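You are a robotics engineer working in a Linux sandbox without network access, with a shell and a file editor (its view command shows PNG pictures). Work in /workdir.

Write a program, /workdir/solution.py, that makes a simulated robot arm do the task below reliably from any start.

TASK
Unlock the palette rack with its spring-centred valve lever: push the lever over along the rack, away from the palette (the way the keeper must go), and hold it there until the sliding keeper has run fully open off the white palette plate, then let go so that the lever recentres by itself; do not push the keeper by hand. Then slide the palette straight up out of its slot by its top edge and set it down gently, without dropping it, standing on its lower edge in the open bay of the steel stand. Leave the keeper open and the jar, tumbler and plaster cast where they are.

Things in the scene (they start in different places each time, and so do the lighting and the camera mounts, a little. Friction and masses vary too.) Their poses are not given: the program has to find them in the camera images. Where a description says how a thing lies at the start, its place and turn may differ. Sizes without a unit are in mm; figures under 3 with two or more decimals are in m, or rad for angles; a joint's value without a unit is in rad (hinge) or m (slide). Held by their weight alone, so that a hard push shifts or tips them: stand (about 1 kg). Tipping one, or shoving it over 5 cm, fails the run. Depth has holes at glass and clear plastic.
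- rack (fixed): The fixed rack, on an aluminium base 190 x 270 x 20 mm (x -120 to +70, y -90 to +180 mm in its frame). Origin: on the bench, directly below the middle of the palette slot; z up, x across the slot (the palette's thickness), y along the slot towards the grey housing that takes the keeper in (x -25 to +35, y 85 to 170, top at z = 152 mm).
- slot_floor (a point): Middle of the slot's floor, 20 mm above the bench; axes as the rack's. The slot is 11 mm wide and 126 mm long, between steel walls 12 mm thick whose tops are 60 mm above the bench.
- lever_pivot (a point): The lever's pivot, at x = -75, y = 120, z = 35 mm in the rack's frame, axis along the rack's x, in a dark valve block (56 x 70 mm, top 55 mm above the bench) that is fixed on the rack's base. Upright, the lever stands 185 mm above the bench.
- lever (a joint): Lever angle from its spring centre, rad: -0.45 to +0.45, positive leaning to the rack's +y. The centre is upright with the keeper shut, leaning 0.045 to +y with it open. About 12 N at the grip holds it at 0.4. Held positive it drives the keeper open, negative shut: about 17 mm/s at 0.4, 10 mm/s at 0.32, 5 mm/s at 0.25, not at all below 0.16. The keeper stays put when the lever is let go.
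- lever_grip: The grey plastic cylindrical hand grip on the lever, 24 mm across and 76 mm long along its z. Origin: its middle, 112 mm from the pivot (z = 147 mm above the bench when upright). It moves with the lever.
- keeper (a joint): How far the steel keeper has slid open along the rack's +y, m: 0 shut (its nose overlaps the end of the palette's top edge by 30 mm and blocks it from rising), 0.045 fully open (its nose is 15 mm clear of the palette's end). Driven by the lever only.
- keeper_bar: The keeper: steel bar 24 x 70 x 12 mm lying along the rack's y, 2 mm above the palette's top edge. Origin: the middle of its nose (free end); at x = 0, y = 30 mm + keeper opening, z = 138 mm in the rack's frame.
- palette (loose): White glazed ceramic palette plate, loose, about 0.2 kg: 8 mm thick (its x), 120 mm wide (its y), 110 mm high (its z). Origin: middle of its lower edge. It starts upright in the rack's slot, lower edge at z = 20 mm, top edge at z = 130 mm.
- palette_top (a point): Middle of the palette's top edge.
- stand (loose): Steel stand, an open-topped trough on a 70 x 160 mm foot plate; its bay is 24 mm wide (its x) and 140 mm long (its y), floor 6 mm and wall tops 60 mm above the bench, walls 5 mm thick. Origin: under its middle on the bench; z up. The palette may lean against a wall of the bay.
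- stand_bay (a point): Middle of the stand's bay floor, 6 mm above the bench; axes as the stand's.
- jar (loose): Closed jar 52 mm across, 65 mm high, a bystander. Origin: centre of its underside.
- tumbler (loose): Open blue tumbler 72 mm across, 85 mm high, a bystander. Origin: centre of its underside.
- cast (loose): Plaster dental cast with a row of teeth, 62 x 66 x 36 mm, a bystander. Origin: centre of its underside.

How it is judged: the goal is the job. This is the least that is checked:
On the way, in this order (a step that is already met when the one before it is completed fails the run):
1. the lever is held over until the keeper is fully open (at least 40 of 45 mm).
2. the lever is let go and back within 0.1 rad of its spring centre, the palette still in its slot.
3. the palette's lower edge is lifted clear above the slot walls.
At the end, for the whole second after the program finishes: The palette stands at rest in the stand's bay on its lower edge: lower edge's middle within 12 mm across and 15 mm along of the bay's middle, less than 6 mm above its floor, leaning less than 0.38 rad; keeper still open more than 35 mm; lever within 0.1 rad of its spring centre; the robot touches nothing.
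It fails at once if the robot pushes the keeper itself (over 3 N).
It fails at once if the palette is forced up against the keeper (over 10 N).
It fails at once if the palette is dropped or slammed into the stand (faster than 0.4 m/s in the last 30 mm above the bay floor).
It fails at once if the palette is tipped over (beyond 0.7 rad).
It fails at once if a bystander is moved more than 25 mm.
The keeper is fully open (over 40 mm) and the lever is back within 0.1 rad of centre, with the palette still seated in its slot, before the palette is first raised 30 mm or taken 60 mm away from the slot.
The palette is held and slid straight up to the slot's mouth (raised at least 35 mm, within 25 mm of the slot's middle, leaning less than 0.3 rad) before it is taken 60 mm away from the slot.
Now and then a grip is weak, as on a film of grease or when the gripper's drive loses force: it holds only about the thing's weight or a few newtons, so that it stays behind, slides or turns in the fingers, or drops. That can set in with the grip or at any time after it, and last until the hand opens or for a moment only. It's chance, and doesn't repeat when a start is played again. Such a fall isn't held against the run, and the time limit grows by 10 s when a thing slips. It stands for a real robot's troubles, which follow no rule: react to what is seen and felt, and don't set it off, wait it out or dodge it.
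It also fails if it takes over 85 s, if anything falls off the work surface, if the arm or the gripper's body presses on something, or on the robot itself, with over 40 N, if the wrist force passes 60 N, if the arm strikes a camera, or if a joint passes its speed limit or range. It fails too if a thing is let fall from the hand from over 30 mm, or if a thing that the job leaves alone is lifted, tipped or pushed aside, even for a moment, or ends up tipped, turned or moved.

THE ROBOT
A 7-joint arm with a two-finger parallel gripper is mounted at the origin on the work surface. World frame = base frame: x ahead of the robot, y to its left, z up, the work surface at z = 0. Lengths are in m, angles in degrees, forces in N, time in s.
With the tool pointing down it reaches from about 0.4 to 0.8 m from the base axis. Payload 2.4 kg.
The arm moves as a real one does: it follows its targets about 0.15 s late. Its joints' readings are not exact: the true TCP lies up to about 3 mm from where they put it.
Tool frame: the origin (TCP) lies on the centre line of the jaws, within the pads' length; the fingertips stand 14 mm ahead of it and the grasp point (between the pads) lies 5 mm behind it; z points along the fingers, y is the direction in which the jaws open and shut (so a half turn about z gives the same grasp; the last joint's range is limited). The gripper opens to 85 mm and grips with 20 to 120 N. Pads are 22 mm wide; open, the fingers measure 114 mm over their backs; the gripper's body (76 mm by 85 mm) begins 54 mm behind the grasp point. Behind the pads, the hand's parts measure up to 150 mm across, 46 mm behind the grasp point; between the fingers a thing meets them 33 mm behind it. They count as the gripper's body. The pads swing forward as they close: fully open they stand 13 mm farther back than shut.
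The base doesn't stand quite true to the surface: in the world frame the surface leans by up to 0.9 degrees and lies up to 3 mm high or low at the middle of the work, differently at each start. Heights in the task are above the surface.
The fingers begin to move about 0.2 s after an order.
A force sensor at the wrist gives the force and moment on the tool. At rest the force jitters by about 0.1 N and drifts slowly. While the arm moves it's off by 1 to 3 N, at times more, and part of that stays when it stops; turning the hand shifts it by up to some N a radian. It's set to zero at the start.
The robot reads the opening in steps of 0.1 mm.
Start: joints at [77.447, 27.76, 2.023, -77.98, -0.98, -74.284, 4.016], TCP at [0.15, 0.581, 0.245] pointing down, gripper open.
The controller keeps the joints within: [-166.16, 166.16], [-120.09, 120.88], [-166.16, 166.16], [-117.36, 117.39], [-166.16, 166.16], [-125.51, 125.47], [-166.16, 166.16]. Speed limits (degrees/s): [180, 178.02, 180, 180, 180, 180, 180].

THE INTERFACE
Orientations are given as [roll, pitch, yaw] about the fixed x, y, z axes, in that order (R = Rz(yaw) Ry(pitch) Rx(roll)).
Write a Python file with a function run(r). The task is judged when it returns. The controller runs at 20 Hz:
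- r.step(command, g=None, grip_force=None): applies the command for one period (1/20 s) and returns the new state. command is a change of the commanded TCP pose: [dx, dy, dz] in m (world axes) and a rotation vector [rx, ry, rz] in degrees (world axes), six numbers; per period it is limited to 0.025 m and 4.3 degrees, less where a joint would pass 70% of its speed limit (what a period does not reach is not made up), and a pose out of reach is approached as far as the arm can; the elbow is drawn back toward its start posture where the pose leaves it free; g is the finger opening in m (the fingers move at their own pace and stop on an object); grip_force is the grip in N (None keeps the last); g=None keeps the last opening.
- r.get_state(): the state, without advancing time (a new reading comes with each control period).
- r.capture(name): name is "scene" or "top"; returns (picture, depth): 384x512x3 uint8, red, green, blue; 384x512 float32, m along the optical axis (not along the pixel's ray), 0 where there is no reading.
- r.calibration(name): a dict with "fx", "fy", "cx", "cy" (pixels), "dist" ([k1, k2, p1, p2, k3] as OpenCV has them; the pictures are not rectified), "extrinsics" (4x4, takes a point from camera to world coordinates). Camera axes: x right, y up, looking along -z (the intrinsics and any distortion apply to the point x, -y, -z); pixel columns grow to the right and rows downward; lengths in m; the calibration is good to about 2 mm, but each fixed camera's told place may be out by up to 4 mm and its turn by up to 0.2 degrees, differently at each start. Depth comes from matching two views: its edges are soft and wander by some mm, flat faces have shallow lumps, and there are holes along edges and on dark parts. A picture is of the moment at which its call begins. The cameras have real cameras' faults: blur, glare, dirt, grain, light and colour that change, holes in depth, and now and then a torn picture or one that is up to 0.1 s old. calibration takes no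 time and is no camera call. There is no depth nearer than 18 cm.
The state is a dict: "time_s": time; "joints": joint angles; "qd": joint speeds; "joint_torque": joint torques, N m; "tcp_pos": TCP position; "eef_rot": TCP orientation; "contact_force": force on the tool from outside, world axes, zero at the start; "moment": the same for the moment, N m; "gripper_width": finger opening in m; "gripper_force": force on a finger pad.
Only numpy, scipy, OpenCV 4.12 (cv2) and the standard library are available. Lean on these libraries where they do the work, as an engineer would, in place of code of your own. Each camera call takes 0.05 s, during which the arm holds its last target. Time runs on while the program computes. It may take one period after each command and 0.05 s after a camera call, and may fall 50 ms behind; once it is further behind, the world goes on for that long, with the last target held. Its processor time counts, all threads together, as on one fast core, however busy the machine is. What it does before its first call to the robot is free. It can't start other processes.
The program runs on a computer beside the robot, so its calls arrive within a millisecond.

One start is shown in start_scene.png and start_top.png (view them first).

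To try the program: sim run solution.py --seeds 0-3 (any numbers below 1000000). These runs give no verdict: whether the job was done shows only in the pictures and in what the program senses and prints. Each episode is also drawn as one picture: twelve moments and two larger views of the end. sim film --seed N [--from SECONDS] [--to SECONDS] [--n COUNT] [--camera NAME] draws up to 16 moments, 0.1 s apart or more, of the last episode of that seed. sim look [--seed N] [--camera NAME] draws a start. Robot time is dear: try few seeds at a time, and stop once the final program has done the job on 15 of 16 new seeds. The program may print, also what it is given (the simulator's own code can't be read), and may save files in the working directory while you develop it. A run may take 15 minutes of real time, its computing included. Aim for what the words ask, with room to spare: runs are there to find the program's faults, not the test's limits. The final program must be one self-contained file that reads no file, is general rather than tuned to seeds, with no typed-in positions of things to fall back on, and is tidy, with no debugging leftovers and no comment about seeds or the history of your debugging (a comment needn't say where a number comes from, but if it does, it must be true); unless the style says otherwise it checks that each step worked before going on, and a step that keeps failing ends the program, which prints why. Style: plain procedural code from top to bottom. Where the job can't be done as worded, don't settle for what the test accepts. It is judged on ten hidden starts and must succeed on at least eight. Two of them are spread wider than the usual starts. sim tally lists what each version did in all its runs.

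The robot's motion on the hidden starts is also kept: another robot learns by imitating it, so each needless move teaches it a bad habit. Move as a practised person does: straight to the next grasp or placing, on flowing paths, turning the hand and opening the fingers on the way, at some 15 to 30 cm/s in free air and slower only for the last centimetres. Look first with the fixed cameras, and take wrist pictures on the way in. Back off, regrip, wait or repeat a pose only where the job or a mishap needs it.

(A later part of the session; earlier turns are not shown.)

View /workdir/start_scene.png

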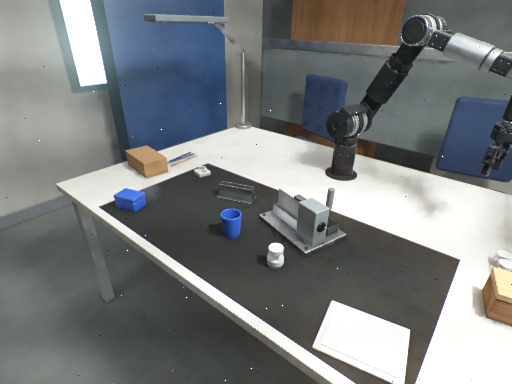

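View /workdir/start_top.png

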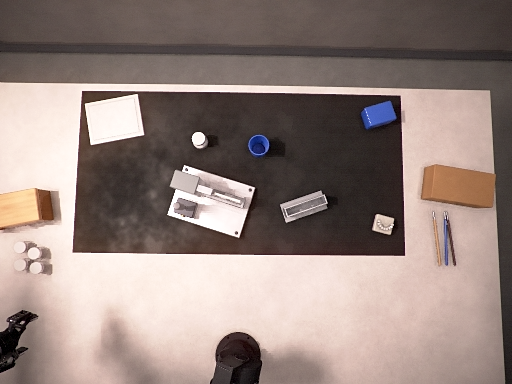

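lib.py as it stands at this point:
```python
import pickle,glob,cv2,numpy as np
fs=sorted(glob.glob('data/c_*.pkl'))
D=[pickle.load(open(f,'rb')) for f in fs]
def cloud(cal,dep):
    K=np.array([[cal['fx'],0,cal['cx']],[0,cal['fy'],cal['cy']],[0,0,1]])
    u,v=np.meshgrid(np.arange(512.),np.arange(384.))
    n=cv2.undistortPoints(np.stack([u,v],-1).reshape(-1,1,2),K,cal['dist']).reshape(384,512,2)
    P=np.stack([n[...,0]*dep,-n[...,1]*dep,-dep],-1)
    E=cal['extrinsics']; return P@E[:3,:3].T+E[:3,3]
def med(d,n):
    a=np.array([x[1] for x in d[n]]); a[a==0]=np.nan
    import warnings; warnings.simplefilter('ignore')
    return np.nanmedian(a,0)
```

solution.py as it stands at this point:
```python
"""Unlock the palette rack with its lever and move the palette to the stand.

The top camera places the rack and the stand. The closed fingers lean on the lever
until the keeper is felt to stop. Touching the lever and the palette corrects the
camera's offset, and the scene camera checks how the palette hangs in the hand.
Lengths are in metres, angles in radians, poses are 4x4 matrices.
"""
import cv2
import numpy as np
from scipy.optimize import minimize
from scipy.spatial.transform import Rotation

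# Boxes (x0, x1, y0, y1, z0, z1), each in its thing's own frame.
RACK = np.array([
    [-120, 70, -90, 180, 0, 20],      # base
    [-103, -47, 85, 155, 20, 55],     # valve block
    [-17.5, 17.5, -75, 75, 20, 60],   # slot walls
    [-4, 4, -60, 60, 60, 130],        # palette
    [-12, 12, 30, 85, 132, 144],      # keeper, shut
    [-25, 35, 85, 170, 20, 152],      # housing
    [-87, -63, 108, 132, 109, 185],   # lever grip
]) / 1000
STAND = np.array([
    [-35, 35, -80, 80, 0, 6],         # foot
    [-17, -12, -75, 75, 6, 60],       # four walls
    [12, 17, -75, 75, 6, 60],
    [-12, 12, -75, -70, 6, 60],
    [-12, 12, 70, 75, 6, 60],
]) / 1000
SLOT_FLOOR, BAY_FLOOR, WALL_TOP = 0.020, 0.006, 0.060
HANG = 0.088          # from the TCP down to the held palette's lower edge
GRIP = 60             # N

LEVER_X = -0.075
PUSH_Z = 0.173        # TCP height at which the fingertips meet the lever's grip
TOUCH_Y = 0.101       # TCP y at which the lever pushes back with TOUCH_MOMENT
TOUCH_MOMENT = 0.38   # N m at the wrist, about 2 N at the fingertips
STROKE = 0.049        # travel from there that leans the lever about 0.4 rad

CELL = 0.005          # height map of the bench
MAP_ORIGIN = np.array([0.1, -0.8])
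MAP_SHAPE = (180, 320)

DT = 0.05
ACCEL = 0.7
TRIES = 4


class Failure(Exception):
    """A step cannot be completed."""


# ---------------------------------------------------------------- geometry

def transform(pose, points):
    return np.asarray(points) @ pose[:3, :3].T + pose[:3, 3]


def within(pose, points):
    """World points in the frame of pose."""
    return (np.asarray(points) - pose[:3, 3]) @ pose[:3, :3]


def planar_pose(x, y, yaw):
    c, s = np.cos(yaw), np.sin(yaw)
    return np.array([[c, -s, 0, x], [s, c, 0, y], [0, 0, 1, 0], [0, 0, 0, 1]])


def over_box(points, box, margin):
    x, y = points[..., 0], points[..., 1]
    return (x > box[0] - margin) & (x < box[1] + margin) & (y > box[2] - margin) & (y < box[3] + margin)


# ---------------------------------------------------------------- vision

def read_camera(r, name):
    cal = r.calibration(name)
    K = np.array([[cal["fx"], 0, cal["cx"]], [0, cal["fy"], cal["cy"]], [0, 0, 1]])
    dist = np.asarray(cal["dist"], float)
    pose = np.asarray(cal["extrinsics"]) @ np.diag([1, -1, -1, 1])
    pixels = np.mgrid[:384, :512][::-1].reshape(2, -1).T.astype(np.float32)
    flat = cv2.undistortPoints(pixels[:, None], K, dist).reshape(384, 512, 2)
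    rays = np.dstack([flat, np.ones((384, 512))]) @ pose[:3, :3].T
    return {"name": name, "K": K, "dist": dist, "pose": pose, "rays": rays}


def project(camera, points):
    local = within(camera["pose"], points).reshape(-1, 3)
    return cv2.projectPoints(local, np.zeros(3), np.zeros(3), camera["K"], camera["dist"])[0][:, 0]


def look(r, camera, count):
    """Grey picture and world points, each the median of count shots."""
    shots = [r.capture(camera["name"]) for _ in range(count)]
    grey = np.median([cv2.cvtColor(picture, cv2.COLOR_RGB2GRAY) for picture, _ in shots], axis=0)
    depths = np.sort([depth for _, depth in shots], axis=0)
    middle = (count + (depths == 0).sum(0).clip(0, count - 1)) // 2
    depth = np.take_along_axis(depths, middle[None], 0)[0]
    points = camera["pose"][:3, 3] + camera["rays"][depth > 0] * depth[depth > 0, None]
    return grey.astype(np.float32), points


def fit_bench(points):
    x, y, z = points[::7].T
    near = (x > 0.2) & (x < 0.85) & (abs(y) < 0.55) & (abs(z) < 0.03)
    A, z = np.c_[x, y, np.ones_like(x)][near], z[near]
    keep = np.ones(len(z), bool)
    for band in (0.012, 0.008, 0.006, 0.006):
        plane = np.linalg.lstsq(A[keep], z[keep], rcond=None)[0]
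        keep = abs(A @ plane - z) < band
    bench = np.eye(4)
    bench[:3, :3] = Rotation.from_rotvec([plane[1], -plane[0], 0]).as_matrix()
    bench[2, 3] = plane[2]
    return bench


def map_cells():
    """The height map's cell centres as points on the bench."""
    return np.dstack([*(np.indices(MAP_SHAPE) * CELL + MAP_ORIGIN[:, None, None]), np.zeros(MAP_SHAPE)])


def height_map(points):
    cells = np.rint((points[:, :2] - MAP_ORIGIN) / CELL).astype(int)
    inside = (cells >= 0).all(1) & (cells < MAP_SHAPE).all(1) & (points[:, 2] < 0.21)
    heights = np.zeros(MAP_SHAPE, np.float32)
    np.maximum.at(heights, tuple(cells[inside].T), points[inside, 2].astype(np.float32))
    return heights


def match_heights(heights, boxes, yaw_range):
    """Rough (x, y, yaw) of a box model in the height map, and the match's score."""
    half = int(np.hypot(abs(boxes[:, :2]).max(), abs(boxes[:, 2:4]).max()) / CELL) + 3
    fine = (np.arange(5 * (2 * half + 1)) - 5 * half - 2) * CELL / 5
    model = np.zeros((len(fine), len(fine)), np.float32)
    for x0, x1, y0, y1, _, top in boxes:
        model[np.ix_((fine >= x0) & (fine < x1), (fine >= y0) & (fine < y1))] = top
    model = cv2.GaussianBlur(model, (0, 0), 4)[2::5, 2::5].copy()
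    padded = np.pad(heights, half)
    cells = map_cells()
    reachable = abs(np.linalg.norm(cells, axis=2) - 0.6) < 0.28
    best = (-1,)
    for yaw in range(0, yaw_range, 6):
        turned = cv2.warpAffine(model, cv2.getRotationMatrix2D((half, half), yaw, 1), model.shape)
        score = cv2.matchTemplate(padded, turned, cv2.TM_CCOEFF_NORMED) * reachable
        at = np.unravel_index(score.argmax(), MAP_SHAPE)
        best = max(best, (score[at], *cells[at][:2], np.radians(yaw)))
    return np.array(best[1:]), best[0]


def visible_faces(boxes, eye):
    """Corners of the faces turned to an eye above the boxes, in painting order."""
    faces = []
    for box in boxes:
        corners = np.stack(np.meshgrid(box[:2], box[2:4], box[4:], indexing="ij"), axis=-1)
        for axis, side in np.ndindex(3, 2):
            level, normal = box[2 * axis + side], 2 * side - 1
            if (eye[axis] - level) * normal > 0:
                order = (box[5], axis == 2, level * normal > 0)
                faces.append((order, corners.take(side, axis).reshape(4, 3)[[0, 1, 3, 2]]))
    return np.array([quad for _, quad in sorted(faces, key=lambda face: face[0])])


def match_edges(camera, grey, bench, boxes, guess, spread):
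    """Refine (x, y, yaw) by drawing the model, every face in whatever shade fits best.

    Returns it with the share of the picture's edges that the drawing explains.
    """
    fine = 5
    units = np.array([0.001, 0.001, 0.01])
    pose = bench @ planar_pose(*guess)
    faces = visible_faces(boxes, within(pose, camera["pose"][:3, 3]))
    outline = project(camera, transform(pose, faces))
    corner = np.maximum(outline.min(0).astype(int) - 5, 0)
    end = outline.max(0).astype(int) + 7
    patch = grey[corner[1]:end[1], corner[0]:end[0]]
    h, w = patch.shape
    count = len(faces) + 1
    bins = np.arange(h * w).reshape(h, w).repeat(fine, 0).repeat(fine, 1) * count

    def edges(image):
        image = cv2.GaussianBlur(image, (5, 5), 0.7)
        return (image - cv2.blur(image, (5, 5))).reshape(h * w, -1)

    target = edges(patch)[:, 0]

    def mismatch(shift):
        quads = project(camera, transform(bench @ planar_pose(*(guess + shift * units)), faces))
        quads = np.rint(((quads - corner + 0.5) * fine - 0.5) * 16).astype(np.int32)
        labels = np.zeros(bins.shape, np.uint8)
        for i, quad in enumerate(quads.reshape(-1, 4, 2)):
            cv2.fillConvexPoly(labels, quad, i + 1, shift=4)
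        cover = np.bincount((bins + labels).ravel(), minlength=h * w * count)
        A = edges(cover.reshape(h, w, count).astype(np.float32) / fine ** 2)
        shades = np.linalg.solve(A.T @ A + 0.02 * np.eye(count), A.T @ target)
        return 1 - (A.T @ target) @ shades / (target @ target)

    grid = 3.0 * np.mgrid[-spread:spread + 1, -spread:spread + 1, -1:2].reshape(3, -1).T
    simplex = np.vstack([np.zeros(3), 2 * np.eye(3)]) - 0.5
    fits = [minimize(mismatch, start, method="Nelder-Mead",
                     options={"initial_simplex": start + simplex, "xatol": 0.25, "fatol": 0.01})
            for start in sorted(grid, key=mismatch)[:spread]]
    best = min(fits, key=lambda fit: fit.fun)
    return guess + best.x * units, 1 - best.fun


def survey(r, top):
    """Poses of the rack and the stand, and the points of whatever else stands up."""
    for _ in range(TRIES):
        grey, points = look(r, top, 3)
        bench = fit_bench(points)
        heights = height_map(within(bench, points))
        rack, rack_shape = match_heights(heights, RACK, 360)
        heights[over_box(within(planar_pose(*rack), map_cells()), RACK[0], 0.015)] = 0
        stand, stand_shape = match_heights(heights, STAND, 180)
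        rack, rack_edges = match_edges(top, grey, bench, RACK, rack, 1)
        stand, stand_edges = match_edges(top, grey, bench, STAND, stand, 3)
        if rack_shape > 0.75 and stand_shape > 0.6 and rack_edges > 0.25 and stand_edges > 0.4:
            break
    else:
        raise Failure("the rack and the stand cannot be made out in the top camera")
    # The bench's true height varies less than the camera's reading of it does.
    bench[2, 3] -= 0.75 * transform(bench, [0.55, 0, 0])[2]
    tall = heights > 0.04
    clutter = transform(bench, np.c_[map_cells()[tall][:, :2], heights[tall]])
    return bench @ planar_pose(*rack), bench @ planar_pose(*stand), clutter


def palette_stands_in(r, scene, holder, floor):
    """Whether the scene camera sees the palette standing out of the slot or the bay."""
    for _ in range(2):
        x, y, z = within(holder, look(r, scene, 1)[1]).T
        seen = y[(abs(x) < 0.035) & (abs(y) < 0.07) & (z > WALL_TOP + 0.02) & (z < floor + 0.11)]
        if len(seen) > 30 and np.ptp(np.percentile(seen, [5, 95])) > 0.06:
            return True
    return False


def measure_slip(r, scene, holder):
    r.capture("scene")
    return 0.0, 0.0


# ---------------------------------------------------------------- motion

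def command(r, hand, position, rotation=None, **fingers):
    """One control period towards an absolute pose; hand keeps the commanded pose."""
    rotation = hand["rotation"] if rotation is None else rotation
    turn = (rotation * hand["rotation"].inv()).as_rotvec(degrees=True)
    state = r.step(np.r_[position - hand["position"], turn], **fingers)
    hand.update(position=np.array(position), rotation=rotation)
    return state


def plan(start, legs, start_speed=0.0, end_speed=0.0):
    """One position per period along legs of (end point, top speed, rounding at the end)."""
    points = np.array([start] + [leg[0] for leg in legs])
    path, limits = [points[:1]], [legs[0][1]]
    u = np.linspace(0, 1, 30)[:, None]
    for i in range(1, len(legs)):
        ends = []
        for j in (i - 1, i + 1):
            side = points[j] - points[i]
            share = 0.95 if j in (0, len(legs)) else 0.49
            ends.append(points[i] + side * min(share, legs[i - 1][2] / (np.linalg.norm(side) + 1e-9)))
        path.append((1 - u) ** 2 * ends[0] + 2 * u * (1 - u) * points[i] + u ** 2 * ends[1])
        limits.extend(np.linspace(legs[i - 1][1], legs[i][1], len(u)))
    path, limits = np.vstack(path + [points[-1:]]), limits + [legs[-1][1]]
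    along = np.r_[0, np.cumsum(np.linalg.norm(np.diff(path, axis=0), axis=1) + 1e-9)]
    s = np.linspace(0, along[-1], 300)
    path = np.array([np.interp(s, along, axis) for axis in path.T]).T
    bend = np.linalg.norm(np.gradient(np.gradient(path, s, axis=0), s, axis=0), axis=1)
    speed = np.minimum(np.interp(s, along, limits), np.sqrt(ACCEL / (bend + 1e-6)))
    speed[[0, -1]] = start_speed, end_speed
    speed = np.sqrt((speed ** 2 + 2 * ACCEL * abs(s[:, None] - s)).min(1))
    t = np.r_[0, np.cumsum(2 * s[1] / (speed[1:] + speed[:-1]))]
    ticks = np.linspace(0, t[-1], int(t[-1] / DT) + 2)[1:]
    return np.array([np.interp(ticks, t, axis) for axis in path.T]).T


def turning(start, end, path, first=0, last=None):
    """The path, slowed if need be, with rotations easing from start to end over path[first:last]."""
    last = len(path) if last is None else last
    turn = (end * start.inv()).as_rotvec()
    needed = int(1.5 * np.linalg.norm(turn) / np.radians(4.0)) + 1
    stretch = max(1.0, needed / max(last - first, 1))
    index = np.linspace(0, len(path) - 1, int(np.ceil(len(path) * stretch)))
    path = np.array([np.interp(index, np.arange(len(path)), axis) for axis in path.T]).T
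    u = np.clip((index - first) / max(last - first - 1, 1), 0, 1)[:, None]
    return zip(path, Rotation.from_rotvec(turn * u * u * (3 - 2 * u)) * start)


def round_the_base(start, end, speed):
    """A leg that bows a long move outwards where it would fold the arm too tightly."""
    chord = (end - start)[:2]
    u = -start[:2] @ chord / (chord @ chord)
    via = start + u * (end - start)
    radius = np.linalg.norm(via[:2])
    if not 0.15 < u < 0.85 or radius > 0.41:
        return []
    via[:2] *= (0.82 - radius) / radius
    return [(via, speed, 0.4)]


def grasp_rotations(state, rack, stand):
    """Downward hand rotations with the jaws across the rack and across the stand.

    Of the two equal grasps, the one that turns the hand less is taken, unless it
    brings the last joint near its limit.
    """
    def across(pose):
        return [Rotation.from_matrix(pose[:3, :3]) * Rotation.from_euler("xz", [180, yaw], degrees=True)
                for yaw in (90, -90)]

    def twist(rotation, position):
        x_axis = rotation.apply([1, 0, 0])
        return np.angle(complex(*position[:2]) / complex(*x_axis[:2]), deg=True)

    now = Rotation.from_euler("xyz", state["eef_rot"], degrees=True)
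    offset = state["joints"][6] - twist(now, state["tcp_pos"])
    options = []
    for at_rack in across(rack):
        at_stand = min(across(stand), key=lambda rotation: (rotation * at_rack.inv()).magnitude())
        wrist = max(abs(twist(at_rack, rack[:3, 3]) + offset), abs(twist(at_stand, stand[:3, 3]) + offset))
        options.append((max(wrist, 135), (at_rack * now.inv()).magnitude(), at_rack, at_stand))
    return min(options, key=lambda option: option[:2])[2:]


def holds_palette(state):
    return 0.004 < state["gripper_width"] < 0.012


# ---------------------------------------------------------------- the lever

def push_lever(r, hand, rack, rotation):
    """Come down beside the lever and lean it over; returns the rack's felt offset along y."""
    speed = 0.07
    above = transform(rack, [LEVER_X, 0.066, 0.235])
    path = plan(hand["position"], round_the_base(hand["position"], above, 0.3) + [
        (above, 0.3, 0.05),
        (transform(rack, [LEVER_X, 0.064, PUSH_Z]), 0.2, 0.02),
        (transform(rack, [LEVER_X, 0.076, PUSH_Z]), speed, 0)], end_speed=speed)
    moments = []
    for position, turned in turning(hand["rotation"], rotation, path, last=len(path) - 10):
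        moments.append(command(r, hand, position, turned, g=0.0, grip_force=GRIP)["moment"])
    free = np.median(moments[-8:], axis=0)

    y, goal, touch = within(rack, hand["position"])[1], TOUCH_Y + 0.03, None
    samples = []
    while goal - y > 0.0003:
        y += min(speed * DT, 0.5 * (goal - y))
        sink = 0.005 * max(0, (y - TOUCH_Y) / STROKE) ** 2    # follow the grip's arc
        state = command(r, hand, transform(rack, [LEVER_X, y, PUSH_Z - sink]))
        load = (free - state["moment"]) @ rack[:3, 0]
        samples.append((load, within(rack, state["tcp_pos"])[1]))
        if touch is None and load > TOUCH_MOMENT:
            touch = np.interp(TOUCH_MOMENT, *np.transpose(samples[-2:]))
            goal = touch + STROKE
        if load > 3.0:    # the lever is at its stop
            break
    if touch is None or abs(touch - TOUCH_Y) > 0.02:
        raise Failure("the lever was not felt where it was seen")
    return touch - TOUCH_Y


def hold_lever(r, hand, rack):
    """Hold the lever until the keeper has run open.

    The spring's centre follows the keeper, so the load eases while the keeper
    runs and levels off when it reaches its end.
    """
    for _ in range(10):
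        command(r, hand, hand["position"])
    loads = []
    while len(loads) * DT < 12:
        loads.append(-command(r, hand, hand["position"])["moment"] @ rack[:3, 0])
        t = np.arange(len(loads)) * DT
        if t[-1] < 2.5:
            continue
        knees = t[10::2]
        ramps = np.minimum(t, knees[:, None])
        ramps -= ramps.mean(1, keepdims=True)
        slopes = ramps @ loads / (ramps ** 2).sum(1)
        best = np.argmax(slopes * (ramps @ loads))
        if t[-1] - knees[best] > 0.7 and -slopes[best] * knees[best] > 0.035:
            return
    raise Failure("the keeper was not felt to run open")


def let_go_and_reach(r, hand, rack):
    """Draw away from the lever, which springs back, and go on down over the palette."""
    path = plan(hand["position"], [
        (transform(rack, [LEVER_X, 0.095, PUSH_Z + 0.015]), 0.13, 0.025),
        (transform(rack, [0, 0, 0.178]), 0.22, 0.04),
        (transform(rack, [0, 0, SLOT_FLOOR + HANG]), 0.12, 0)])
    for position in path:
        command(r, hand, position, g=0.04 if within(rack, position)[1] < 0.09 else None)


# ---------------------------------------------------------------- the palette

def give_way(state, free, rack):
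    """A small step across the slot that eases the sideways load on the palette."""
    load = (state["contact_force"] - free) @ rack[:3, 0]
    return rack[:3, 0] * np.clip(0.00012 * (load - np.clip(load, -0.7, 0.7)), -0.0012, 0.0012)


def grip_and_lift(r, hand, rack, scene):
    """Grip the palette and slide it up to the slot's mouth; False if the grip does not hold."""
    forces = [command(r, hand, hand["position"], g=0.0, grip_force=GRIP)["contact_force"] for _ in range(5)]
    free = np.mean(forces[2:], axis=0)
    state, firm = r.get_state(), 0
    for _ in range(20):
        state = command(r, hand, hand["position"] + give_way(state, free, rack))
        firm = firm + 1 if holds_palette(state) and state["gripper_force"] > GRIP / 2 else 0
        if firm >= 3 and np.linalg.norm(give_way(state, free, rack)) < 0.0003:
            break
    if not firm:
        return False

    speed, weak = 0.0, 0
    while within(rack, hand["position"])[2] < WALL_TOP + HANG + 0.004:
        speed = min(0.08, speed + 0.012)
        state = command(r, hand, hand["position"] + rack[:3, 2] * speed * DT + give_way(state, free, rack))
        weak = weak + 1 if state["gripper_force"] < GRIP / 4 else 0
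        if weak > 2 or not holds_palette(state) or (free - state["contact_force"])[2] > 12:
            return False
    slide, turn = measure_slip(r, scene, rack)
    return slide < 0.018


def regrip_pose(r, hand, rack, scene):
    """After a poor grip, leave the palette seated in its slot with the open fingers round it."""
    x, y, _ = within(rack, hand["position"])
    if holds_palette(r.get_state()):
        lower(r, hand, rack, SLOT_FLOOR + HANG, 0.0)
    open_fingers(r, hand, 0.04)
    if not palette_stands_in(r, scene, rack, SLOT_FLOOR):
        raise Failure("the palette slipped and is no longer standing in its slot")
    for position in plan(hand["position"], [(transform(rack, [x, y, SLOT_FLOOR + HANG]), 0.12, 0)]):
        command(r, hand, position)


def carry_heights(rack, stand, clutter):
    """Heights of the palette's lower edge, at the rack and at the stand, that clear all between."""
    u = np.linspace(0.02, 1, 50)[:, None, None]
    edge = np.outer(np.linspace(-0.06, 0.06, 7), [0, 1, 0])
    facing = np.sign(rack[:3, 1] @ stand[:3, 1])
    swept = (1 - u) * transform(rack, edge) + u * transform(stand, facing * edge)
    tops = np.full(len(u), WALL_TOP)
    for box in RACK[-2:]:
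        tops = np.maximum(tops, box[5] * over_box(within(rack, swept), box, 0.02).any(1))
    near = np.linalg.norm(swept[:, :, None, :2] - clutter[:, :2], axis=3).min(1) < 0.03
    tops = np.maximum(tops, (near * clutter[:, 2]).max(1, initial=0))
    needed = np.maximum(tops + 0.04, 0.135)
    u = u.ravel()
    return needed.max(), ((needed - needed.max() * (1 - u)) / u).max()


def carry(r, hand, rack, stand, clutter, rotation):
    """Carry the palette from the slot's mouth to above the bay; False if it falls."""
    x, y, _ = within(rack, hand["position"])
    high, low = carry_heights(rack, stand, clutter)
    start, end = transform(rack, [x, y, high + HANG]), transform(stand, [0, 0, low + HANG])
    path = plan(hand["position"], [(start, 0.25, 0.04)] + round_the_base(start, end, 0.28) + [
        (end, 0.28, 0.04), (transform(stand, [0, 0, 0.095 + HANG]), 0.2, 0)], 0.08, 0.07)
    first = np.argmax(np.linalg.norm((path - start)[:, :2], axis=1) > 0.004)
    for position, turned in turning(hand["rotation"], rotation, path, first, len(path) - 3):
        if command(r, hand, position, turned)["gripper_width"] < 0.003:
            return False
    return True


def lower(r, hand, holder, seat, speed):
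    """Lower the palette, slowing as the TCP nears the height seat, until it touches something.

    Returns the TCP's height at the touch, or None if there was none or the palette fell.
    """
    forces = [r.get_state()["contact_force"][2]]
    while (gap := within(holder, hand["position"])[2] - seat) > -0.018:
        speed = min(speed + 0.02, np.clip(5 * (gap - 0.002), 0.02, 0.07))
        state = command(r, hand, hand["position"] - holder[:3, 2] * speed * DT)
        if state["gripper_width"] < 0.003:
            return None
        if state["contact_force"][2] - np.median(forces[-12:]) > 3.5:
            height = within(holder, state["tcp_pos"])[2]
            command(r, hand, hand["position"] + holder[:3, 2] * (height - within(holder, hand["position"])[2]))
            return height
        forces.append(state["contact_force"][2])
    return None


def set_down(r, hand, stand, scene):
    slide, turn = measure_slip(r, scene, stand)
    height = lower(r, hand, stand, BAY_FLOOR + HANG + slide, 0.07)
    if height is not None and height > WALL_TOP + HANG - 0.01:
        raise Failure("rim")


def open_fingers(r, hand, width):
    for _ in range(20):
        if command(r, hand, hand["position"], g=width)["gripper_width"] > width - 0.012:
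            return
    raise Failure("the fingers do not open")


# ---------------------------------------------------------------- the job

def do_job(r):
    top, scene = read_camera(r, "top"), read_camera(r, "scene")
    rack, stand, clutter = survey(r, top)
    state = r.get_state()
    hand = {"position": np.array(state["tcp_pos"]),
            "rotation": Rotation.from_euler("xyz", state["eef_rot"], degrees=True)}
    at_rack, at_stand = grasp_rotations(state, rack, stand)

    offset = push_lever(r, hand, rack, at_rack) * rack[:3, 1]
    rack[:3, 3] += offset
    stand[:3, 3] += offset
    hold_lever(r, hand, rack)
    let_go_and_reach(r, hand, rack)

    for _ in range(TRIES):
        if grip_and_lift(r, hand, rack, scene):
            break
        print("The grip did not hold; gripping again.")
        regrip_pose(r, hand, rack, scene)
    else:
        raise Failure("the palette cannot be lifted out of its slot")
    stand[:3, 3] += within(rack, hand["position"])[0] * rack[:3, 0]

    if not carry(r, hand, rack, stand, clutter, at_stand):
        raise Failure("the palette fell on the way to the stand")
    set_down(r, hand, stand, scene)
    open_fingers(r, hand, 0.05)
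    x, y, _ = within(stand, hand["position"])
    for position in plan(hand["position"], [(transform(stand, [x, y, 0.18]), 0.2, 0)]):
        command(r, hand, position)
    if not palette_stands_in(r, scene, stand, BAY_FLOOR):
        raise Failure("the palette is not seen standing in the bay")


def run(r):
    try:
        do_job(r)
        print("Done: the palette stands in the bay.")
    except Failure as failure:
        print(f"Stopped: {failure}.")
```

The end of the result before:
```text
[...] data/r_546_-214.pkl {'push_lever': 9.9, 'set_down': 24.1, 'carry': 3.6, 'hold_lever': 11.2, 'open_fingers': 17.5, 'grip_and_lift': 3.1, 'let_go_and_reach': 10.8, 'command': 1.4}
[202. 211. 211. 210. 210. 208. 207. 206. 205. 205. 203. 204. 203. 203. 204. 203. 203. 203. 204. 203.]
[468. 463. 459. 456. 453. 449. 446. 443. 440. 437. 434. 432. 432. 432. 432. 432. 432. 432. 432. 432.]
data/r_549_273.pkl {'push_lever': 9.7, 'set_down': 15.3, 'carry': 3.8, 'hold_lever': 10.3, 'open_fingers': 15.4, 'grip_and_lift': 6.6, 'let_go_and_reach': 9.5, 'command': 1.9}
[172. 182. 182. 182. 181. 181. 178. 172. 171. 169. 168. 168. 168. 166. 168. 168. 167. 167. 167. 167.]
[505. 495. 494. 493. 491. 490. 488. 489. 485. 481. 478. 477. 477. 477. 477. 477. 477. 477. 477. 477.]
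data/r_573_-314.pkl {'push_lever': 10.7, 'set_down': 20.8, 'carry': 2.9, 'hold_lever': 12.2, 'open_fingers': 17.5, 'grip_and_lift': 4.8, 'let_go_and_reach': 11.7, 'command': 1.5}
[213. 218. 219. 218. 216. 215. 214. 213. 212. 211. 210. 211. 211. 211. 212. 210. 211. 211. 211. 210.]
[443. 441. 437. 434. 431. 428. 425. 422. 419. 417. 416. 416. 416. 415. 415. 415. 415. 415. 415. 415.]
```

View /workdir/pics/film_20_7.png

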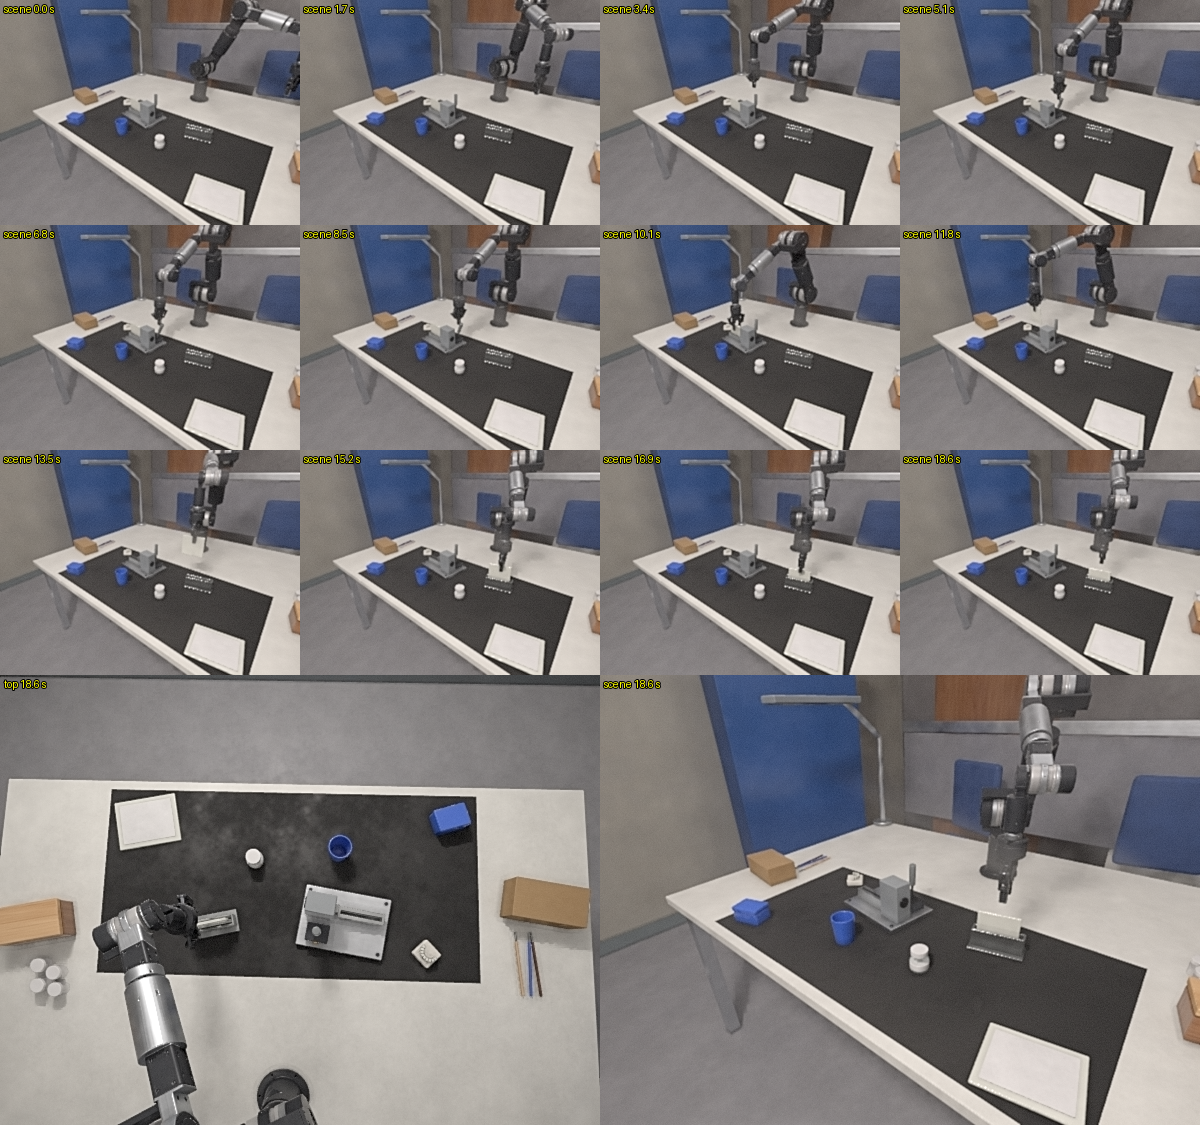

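```bash
cd /workdir; python - <<'E'
import pickle,glob,numpy as np
np.set_printoptions(precision=0,suppress=True,linewidth=250)
for f in sorted(glob.glob('data/[re]_*')):
    d=pickle.load(open(f,'rb')); H=[s for s in d['LOG'] if s['tag'][:4]=='hold']; R=d['R'][:3,:3]
    F=np.array([s['contact_force']@R for s in H]); m=-F[:,1]*np.cos(.41)+F[:,2]*np.sin(.41); n=len(m)//3*3
    print(f,np.diff(m[-20:]).std()/1.41);print(m[:n].reshape(-1,3).mean(1)*100)
    P=[s for s in d['LOG'] if s['tag'][:4]=='push'][-34:]
    print('   ',np.array([-s['moment']@R[:,0] for s in P])[:20]*100)
E
cat > v3.py <<'E'
import pickle,glob,types
from solution import *
rows=[]
for f in sorted(glob.glob('data/r_*'))[:6]:
    d=pickle.load(open(f,'rb')); r=types.SimpleNamespace(calibration=lambda n:d['cal'][n]); cam=read_camera(r,'scene'); row=[]
    for tag,n,st,(im,dep),loc in d['PICS']:
        if n!='scene' or tag not in('grip_and_lift','set_down'): continue
        T=np.eye(4); T[:3,:3]=loc['rack' if tag[0]=='g' else 'stand'][:3,:3]; T[:3,3]=st['tcp_pos']
        c=project(cam,transform(T,[[0,0,-.03]]))[0].astype(int); sl=np.s_[c[1]-32:c[1]+32,c[0]-32:c[0]+32]
        x=within(T,cam['pose'][:3,3]+cam['rays']*dep[...,None])[...,0]
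        h=cv2.applyColorMap(np.clip((x+.06)/.12*255,0,255).astype(np.uint8),cv2.COLORMAP_TURBO); h[dep==0]=0
        q=project(cam,transform(T,[[0,-.06,.022],[0,.06,.022],[0,.06,-.088],[0,-.06,-.088]]))
        for a in (im[:,:,::-1],h):
            a=cv2.resize(a[sl],(256,256),interpolation=cv2.INTER_NEAREST); cv2.polylines(a,[np.rint((q-c+32.5)*4).astype(np.int32)],True,(255,0,255)); row.append(a)
    rows.append(np.hstack(row[:4]))
cv2.imwrite('a.png',np.hstack([np.vstack(rows[:3]),np.vstack(rows[3:])]))
E
python v3.py
```

View /workdir/a.png

```text
data/e_548_-279.pkl 0.06034756836412348
[761. 776. 795. 788. 779. 771. 764. 761. 753. 740. 745. 741. 747. 749. 751. 760. 752. 756. 753. 755. 756. 752. 752. 745. 748. 754.]
    [ -1.   1.   2.   3.   2.   1.  14.  22.  33.  40.  52.  63.  74.  88. 102. 114. 124. 135. 145. 156.]
data/e_562_62.pkl 0.038591380969419206
[713. 826. 841. 828. 816. 815. 803. 797. 783. 778. 778. 770. 761. 755. 752. 745. 740. 744. 746. 737. 735. 740. 736. 738. 739. 736.]
    [  1.   2.   1.   4.   4.   2.   3.   2.  11.  22.  32.  40.  50.  58.  66.  75.  89. 101. 117. 130.]
data/r_494_249.pkl 0.04352674374771986
[969. 985. 982. 978. 974. 966. 961. 952. 946. 937. 944. 949. 948. 947. 943. 948. 944. 945. 942. 943. 947. 941. 944. 939. 940. 935. 941. 938. 939. 937. 939. 944. 941. 945.]
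    [ 1.  3.  4.  3.  2.  5.  3.  1.  2.  3.  1.  1.  2.  1.  0. -0. 22. 31. 38. 49.]
data/r_498_-287.pkl 0.05398926514263367
[875. 889. 881. 874. 869. 863. 858. 853. 847. 841. 841. 833. 829. 835. 838. 843. 839. 840. 846. 840.]
    [ 3.  5.  5.  0.  2.  2.  1.  4.  4.  1.  2.  1. -0.  0. -1. -1.  6. 20. 30. 39.]
data/r_532_139.pkl 0.07737123174951444
[1031. 1026. 1015. 1018. 1020. 1012. 1007. 1004.  995.  988.  975.  974.  975.  969.  970.  974.  966.  970.  967.  975.]
    [ 3.  1.  4.  2.  1.  3.  5.  3.  1.  1.  1.  3.  1.  2. -0. -0.  0. 22. 33. 41.]
data/r_546_-214.pkl 0.06352533215174762
[966. 955. 948. 947. 934. 929. 922. 914. 914. 908. 896. 889. 895. 895. 892. 895. 891. 889. 891. 890.]
    [ 6.  6.  5.  4.  1.  3.  2.  3.  3.  2.  2.  1.  1.  2.  1.  3.  2. 21. 31. 39.]
data/r_549_273.pkl 0.045224966914157116
[ 988. 1003.  992.  985.  982.  988.  977.  964.  955.  957.  944.  940.  939.  941.  940.  942.  944.  942.  946.  945.]
    [ 3. -0.  1.  1. -1.  2.  3.  1.  0.  1.  0. -1.  0. -3.  1. -1. 14. 22. 32. 43.]
data/r_573_-314.pkl 0.0547762168270087
[935. 953. 946. 944. 933. 923. 920. 922. 910. 903. 905. 908. 906. 898. 903. 906. 901. 904. 901. 903.]
    [ 7.  9. 10.  5.  4.  4.  4.  4.  3.  6.  5.  1.  3.  5.  2.  3.  4. 22. 31. 43.]
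```

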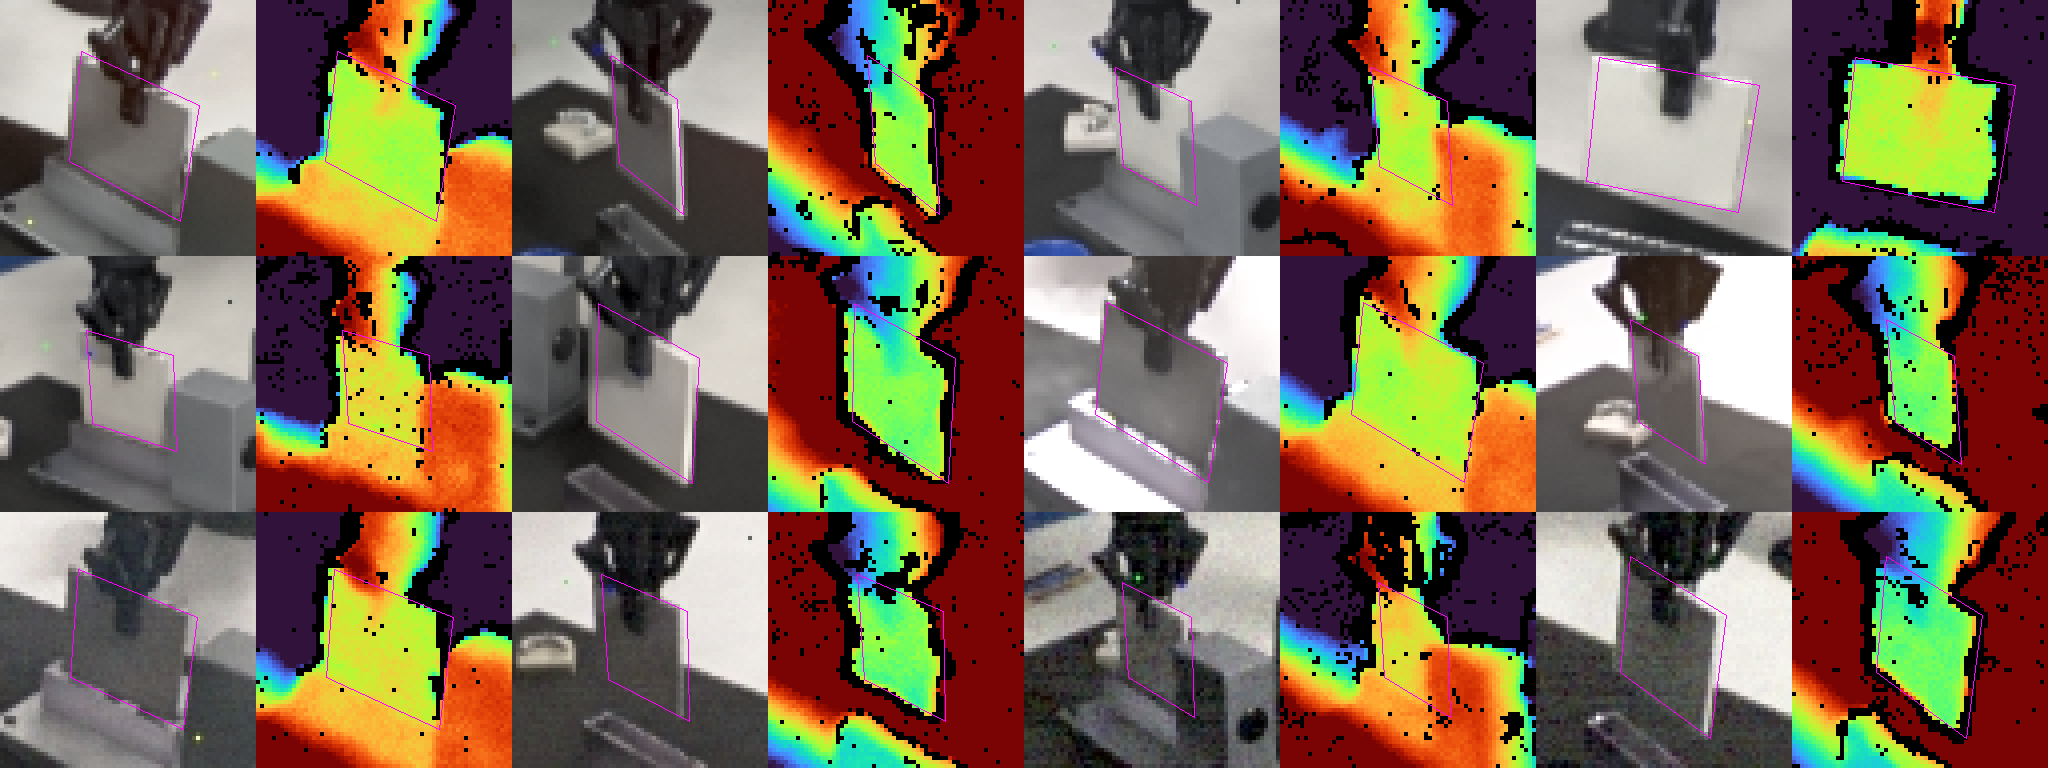

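```bash
cd /workdir; python - <<'E'
s=open('solution.py').read()
def sub(a,b,new):
    global s
    i=s.index(a); j=s.index(b,i); s=s[:i]+new+s[j:]
def rep(a,b):
    global s
    assert s.count(a)==1,a; s=s.replace(a,b)
sub('TOUCH_Y =','\nCELL','''TOUCH_Y = 0.097       # TCP y at which they do
TOUCH_MOMENT = 0.12   # N m at the wrist that tells of it
STROKE = 0.056        # travel from there that leans the lever to LEAN
LEAN = 0.41
''')
sub('def measure_slip','# -------','''def measure_slip(r, scene, holder):
    """How far the held palette has slid down in the fingers, and turned about the holder's x.

    Fits its outline to the depth pixels that lie in its plane; (0, 0) if too few do.
    """
    frame = holder.copy()
    frame[:3, 3] = r.get_state()["tcp_pos"]
    depth = r.capture("scene")[1]
    window = project(scene, transform(frame, [[0, y, z] for y in (-0.1, 0.1) for z in (-0.15, 0.05)]))
    (left, top), (right, bottom) = window.min(0).astype(int).clip(0), window.max(0).astype(int).clip(0)
    depth = depth[top:bottom, left:right]
    rays, depth = scene["rays"][top:bottom, left:right][depth > 0] @ frame[:3, :3], depth[depth > 0]
    eye = within(frame, scene["pose"][:3, 3])
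    x, y, z = (eye + rays * depth[:, None]).T
    face = (abs(x) < 0.025) & (abs(y) < 0.05) & (z > -0.07) & (z < -0.02)
    if face.sum() < 40:
        return 0.0, 0.0
    reach = (np.median(x[face]) - eye[0]) / rays[:, 0]
    _, y, z = (eye + rays * reach[:, None]).T
    walls = WALL_TOP + 0.01 - within(holder, frame[:3, 3])[2]
    hand = (z > 0.03) | ((z > -0.015) & (abs(y) < 0.03))
    palette = (abs(depth - reach) < 0.025) & ~hand
    counted = (palette | (depth - reach > 0.025)) & (z > walls) & (abs(y) < 0.1)
    vote, y, z = np.where(palette, 1, -1)[counted], y[counted], z[counted] + HANG - 0.055

    def misfit(p):
        along, slide, turn = p * [0.001, 0.001, 0.01]
        c, s = np.cos(turn), np.sin(turn)
        u, v = c * (y - along) + s * (z + slide), c * (z + slide) - s * (y - along)
        return -vote @ (expit((0.06 - abs(u)) / 0.002) * expit((0.055 - abs(v)) / 0.002))

    fit = minimize(misfit, np.zeros(3), method="Nelder-Mead", options={
        "initial_simplex": np.vstack([np.zeros(3), 10 * np.eye(3)]), "xatol": 0.3, "fatol": 1, "maxfev": 150})
    return fit.x[1] * 0.001, fit.x[2] * 0.01


''')
rep('import Rotation\n','import Rotation\nfrom scipy.special import expit\n')
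rep('''    samples = []
''','')
rep("sink = 0.005 *","sink = 0.004 *")
sub('        samples.append','        if load > 3.0','''        if touch is None and load > TOUCH_MOMENT:
            touch = within(rack, state["tcp_pos"])[1] - speed * DT / 2
            goal = touch + STROKE
        if touch is not None and load < TOUCH_MOMENT / 2:    # it was only a jolt
            goal, touch = TOUCH_Y + 0.03, None
''')
sub('    for _ in range(10):\n        command(r, hand, hand["position"])','def let_go','''    for _ in range(5):
        command(r, hand, hand["position"])
    push = rack[:3, :3] @ [0, np.cos(LEAN), -np.sin(LEAN)]
    loads = []
    while len(loads) * DT < 7:
        loads.append(-command(r, hand, hand["position"])["contact_force"] @ push)
        t = np.arange(len(loads)) * DT
        if t[-1] < 2.3:
            continue
        knees = t[10::2]
        ramps = np.minimum(t, knees[:, None])
        ramps -= ramps.mean(1, keepdims=True)
        slopes = ramps @ loads / (ramps ** 2).sum(1)
        best = np.argmax(slopes * (ramps @ loads))
        if t[-1] - knees[best] > 0.7 and -slopes[best] * knees[best] > 0.25:
            return
    # Under such a load the lever leans far enough for the keeper to have arrived by now.
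    if min(loads) < 6.5:
        raise Failure("the lever was not held over far enough to open the keeper")


''')
rep('''    path = plan(hand["position"], [
        (transform(rack, [LEVER_X, 0.095''','''    path = plan(hand["position"], [
        (transform(rack, [LEVER_X, 0.095''')
rep('''    slide, turn = measure_slip(r, scene, rack)
    return slide < 0.018
''','''    return measure_slip(r, scene, rack)[0] < 0.018
''')
sub('def regrip_pose','def carry_heights','''def return_to_slot(r, hand, rack, scene, rotation):
    """After a poor grip, leave the palette seated in its slot with the open fingers round it."""
    if holds_palette(r.get_state()):
        lower(r, hand, rack, SLOT_FLOOR + HANG + 0.02, 0.0)
    open_fingers(r, hand, 0.04)
    if not palette_stands_in(r, scene, rack, SLOT_FLOOR):
        raise Failure("the palette slipped out of the fingers and stands in neither slot nor bay")
    x, y, z = within(rack, hand["position"])
    legs = []
    if np.hypot(x, y) > 0.01:
        x, y = 0, 0
        legs.append((transform(rack, [x, y, z]), 0.2, 0.04))
    legs.append((transform(rack, [x, y, SLOT_FLOOR + HANG]), 0.12, 0))
    glide(r, hand, legs, rotation)


''')
rep('''def round_the_base''','''def glide(r, hand, legs, rotation=None):
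    rotation = hand["rotation"] if rotation is None else rotation
    for position, turned in turning(hand["rotation"], rotation, plan(hand["position"], legs)):
        command(r, hand, position, turned)


def round_the_base''')
rep('''    for position, turned in turning(hand["rotation"], rotation, path, first, len(path) - 3):
        if command(r, hand, position, turned)["gripper_width"] < 0.003:
            return False
''','''    squeeze = None
    for position, turned in turning(hand["rotation"], rotation, path, first, len(path) - 3):
        state = command(r, hand, position, turned, grip_force=squeeze)
        if state["gripper_width"] < 0.003:
            return False
        if state["gripper_force"] < GRIP / 4:
            squeeze = 2 * GRIP
''')
sub('def lower(','def open_fingers','''def lower(r, hand, holder, seat, speed):
    """Lower the palette, slowing as the TCP nears the height seat, until it touches something.

    Returns the TCP's height at the touch and the end (+1 or -1 along y) that touched,
    or None if the palette fell.
    """
    states = [r.get_state()]
    while (height := within(holder, hand["position"])[2]) > BAY_FLOOR + HANG - 0.015:
        speed = min(speed + 0.02, np.clip(5 * (height - seat), 0.012, 0.07))
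        state = command(r, hand, hand["position"] - holder[:3, 2] * speed * DT)
        if state["gripper_width"] < 0.003:
            return None
        force, moment = ((state[key] - np.median([s[key] for s in states[-12:]], axis=0)) @ holder[:3, :3]
                         for key in ("contact_force", "moment"))
        if force[2] > 3.5:
            touched = within(holder, state["tcp_pos"])[2]
            command(r, hand, hand["position"] + holder[:3, 2] * (touched - height + speed * DT))
            return touched, np.copysign(1, moment[0] - EDGE_ARM * force[1])
        states.append(state)
    raise Failure("the palette found no floor to stand on")


def set_down(r, hand, stand, scene):
    """Lower the palette on to the bay's floor; False if it falls from the fingers."""
    speed, away = 0.07, 0
    hover = within(stand, hand["position"])[2]
    for across, along in [(0, 0), (0, 0.009), (0.007, 0.004), (-0.007, 0.004), (0, 0.017)]:
        slide, turn = measure_slip(r, scene, stand)
        rotation = hand["rotation"]
        if abs(turn) > 0.07:
            print("The palette has turned in the fingers; levelling it.")
            rotation = Rotation.from_rotvec(-turn * stand[:3, 0]) * rotation
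        if away or abs(turn) > 0.07:
            glide(r, hand, [(transform(stand, [across, away * along, hover + 0.005]), 0.05, 0)], rotation)
            speed = 0.0
        touch = lower(r, hand, stand, BAY_FLOOR + HANG + (slide if slide > 0.01 else 0), speed)
        if touch is None:
            return False
        height, end = touch
        if height < WALL_TOP + HANG - 0.01:
            return True
        print("The palette met the stand's rim; trying again beside it.")
        away = away or -end
        glide(r, hand, [(hand["position"] + stand[:3, 2] * 0.015, 0.1, 0)])
        hover = height + 0.01
    raise Failure("the palette does not go into the bay")


''')
rep('GRIP = 60 ','EDGE_ARM = 0.27       # from the wrist sensor down to that edge\nGRIP = 60 ')
sub('    for _ in range(TRIES):\n        if grip_and','    if not palette_stands_in(r, scene, stand','''    for _ in range(TRIES):
        if grip_and_lift(r, hand, rack, scene):
            # The hand gave way to the slot by the camera's offset across it.
            bay = stand.copy()
            bay[:3, 3] += within(rack, hand["position"])[0] * rack[:3, 0]
            if carry(r, hand, rack, bay, clutter, at_stand) and set_down(r, hand, bay, scene):
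                break
            for _ in range(8):    # let the fallen palette come to rest
                command(r, hand, hand["position"])
            if palette_stands_in(r, scene, bay, BAY_FLOOR):
                print("The palette slipped from the fingers into the bay.")
                break
        print("The grip did not hold.")
        return_to_slot(r, hand, rack, scene, at_rack)
    else:
        raise Failure("the palette keeps slipping back into its slot")

    open_fingers(r, hand, 0.05)
    glide(r, hand, [(hand["position"] + stand[:3, 2] * 0.075, 0.2, 0)])
''')
open('solution.py','w').write(s)
E
cat > t2.py <<'E'
import pickle,glob,types,time,itertools
from solution import *
for f in sorted(glob.glob('data/r_*')):
    d=pickle.load(open(f,'rb')); cam=read_camera(types.SimpleNamespace(calibration=lambda n:d['cal'][n]),'scene'); out=[]
    for tag,n,st,c,loc in d['PICS']:
        if n!='scene' or tag not in('grip_and_lift','set_down'): continue
        T=loc['rack' if tag[0]=='g' else 'stand']
        for dz,a in((0,0),(.025,0),(0,.2))[:2 if tag[0]=='g' else 3]:
            r=types.SimpleNamespace(capture=lambda n:c,get_state=lambda:dict(tcp_pos=st['tcp_pos']+[0,0,dz]))
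            T2=T.copy(); T2[:3,:3]=T[:3,:3]@Rotation.from_rotvec([-a,0,0]).as_matrix()
            if a: T2[:3,3]=st['tcp_pos']-T2[:3,2]*.19
            t=time.process_time(); s,tu=measure_slip(r,cam,T2); out.append('%s(%5.1f %5.2f)'%(tag[0],s*1e3,tu))
    print(*out,'%.3f'%(time.process_time()-t))
from lib import D
for d in D:
    it={n:itertools.cycle(d[n]) for n in('top','scene')}
    r=types.SimpleNamespace(calibration=lambda n:d[n+'_cal'],capture=lambda n:next(it[n]))
    R,S,c=survey(r,read_camera(r,'top')); sc=read_camera(r,'scene')
    print(palette_stands_in(r,sc,R,.02),palette_stands_in(r,sc,S,.006),np.round(carry_heights(R,S,c),3))
E
OMP_NUM_THREADS=1 python t2.py
```

```text
g(  5.8 -0.01) g( 29.9  0.00) s( -0.4  0.06) s( 21.7  0.06) s( -1.5  0.26) 0.002
g( -0.7 -0.05) g( 24.4 -0.05) s(  1.8 -0.04) s( 27.0 -0.04) s(  0.3  0.17) 0.003
g( -9.6  0.02) g( 15.6  0.03) s( -1.0  0.06) s( 24.5  0.04) s( -3.6  0.25) 0.003
g( -2.3  0.06) g( 21.3  0.02) s( -3.8  0.04) s( 20.5  0.04) s( -3.3  0.24) 0.003
g( -7.8  0.07) g( 16.0  0.06) s( -5.3 -0.02) s( 21.3 -0.02) s( -6.6  0.17) 0.002
g( -4.3 -0.24) g( 20.1 -0.24) s( -9.3  0.08) s( 14.2  0.09) s(-10.4  0.28) 0.003
True False [0.135 0.135]
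True False [0.192 0.192]
True False [0.135 0.135]
True False [0.192 0.192]
True False [0.192 0.192]
True False [0.135 0.135]
True False [0.135 0.135]
True False [0.192 0.192]
True False [0.135 0.135]
True False [0.192 0.192]
True False [0.135 0.135]
True False [0.135 0.135]
```

```bash
cd /workdir; python - <<'E'
s=open('solution.py').read()
s=s.replace('''        rotation = hand["rotation"]
        if abs(turn) > 0.07:''','''        rotation, askew = hand["rotation"], abs(turn) > 0.13
        if askew:''').replace('if away or abs(turn) > 0.07:','if away or askew:')
open('solution.py','w').write(s)
E
cat >> wrap.py <<'E'
_ms=measure_slip
def measure_slip(r,scene,holder):
    o=_ms(r,scene,holder); print('slip %.0f %.2f'%(o[0]*1e3,o[1]),end='; '); return o
E
mkdir -p old; mv data/r_* old; cat solution.py wrap.py > dev.py; sim run dev.py --seeds 8-15 | grep -v -e drawn -e printed | sed 's/(forces.*limit)//'
```

```text
seed 8: ran (16.46 s, 0.36 s of it while the program computed)
  peaks : {'wrist_N': 13.69, 'joint_speed': 0.3}
    slip 0 -0.07; slip -1 0.10; Done: the palette stands in the bay.
    /workdir/data/r_475_159.pkl
    push_lever 3.6 hold_lever 2.9 let_go_and_reach 1.7 grip_and_lift 1.2 carry 2.1 set_down 1.9 open_fingers 0.5 glide 0.7
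    dy 2.8 dx -0.0 seat 93.9 grip 59..62 j4 -107 j7 -105..4
seed 9: ran (17.27 s, 0.32 s of it while the program computed)
  peaks : {'wrist_N': 13.0, 'joint_speed': 0.3}
    slip 3 0.05; slip 5 0.01; Done: the palette stands in the bay.
    /workdir/data/r_557_-127.pkl
    push_lever 4.5 hold_lever 2.6 let_go_and_reach 1.7 grip_and_lift 1.4 carry 2.1 set_down 1.9 open_fingers 0.5 glide 0.7
    dy 2.5 dx -4.1 seat 94.3 grip 59..60 j4 -105 j7 -111..4
seed 10: ran (16.48 s, 0.33 s of it while the program computed)
  peaks : {'wrist_N': 10.55, 'joint_speed': 0.27}
    slip 0 0.11; slip -4 -0.09; Done: the palette stands in the bay.
    /workdir/data/r_524_82.pkl
    push_lever 3.8 hold_lever 2.9 let_go_and_reach 1.7 grip_and_lift 1.2 carry 2.1 set_down 1.8 open_fingers 0.5 glide 0.7
    dy -0.9 dx 0.0 seat 95.2 grip 60..61 j4 -98 j7 -125..4
seed 11: ran (16.46 s, 0.36 s of it while the program computed)
  peaks : {'wrist_N': 10.37, 'joint_speed': 0.19}
    slip -1 -0.10; slip 7 0.04; Done: the palette stands in the bay.
    /workdir/data/r_537_114.pkl
    push_lever 3.8 hold_lever 2.6 let_go_and_reach 1.7 grip_and_lift 1.6 carry 1.9 set_down 1.9 open_fingers 0.5 glide 0.7
    dy 6.1 dx 4.3 seat 94.7 grip 62..64 j4 -96 j7 -87..4
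seed 12: ran (18.12 s, 0.33 s of it while the program computed)
  peaks : {'wrist_N': 13.62, 'joint_speed': 0.24}
    slip 8 -0.08; slip 7 0.05; Done: the palette stands in the bay.
    /workdir/data/r_590_-143.pkl
    push_lever 4.5 hold_lever 2.6 let_go_and_reach 1.7 grip_and_lift 1.2 carry 3.1 set_down 1.9 open_fingers 0.5 glide 0.7
    dy -0.9 dx 0.3 seat 93.4 grip 59..62 j4 -105 j7 -91..4
seed 13: ran (17.41 s, 0.31 s of it while the program computed)
  peaks : {'wrist_N': 11.97, 'joint_speed': 0.26}
    slip 4 0.08; slip 3 -0.01; Done: the palette stands in the bay.
    /workdir/data/r_541_-100.pkl
    push_lever 4.3 hold_lever 2.6 let_go_and_reach 1.7 grip_and_lift 1.2 carry 2.6 set_down 1.9 open_fingers 0.5 glide 0.7
    dy -0.9 dx -1.1 seat 94.0 grip 59..60 j4 -106 j7 -92..4
seed 14: ran (17.7 s, 0.35 s of it while the program computed)
  peaks : {'wrist_N': 12.4, 'joint_speed': 0.29}
    slip -2 0.03; slip -1 0.01; Done: the palette stands in the bay.
    /workdir/data/r_678_-126.pkl
    push_lever 4.6 hold_lever 2.6 let_go_and_reach 1.7 grip_and_lift 1.2 carry 2.7 set_down 1.8 open_fingers 0.5 glide 0.7
    dy -4.4 dx 0.5 seat 94.5 grip 60..62 j4 -102 j7 -110..4
seed 15: ran (16.41 s, 0.36 s of it while the program computed)
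  peaks : {'wrist_N': 12.4, 'joint_speed': 0.21}
    slip 9 0.08; slip 9 0.00; Done: the palette stands in the bay.
    /workdir/data/r_529_232.pkl
    push_lever 3.5 hold_lever 2.6 let_go_and_reach 1.7 grip_and_lift 1.2 carry 2.5 set_down 1.8 open_fingers 0.5 glide 0.7
    dy 2.6 dx 2.7 seat 95.9 grip 61..63 j4 -92 j7 -110..4
8 run
```

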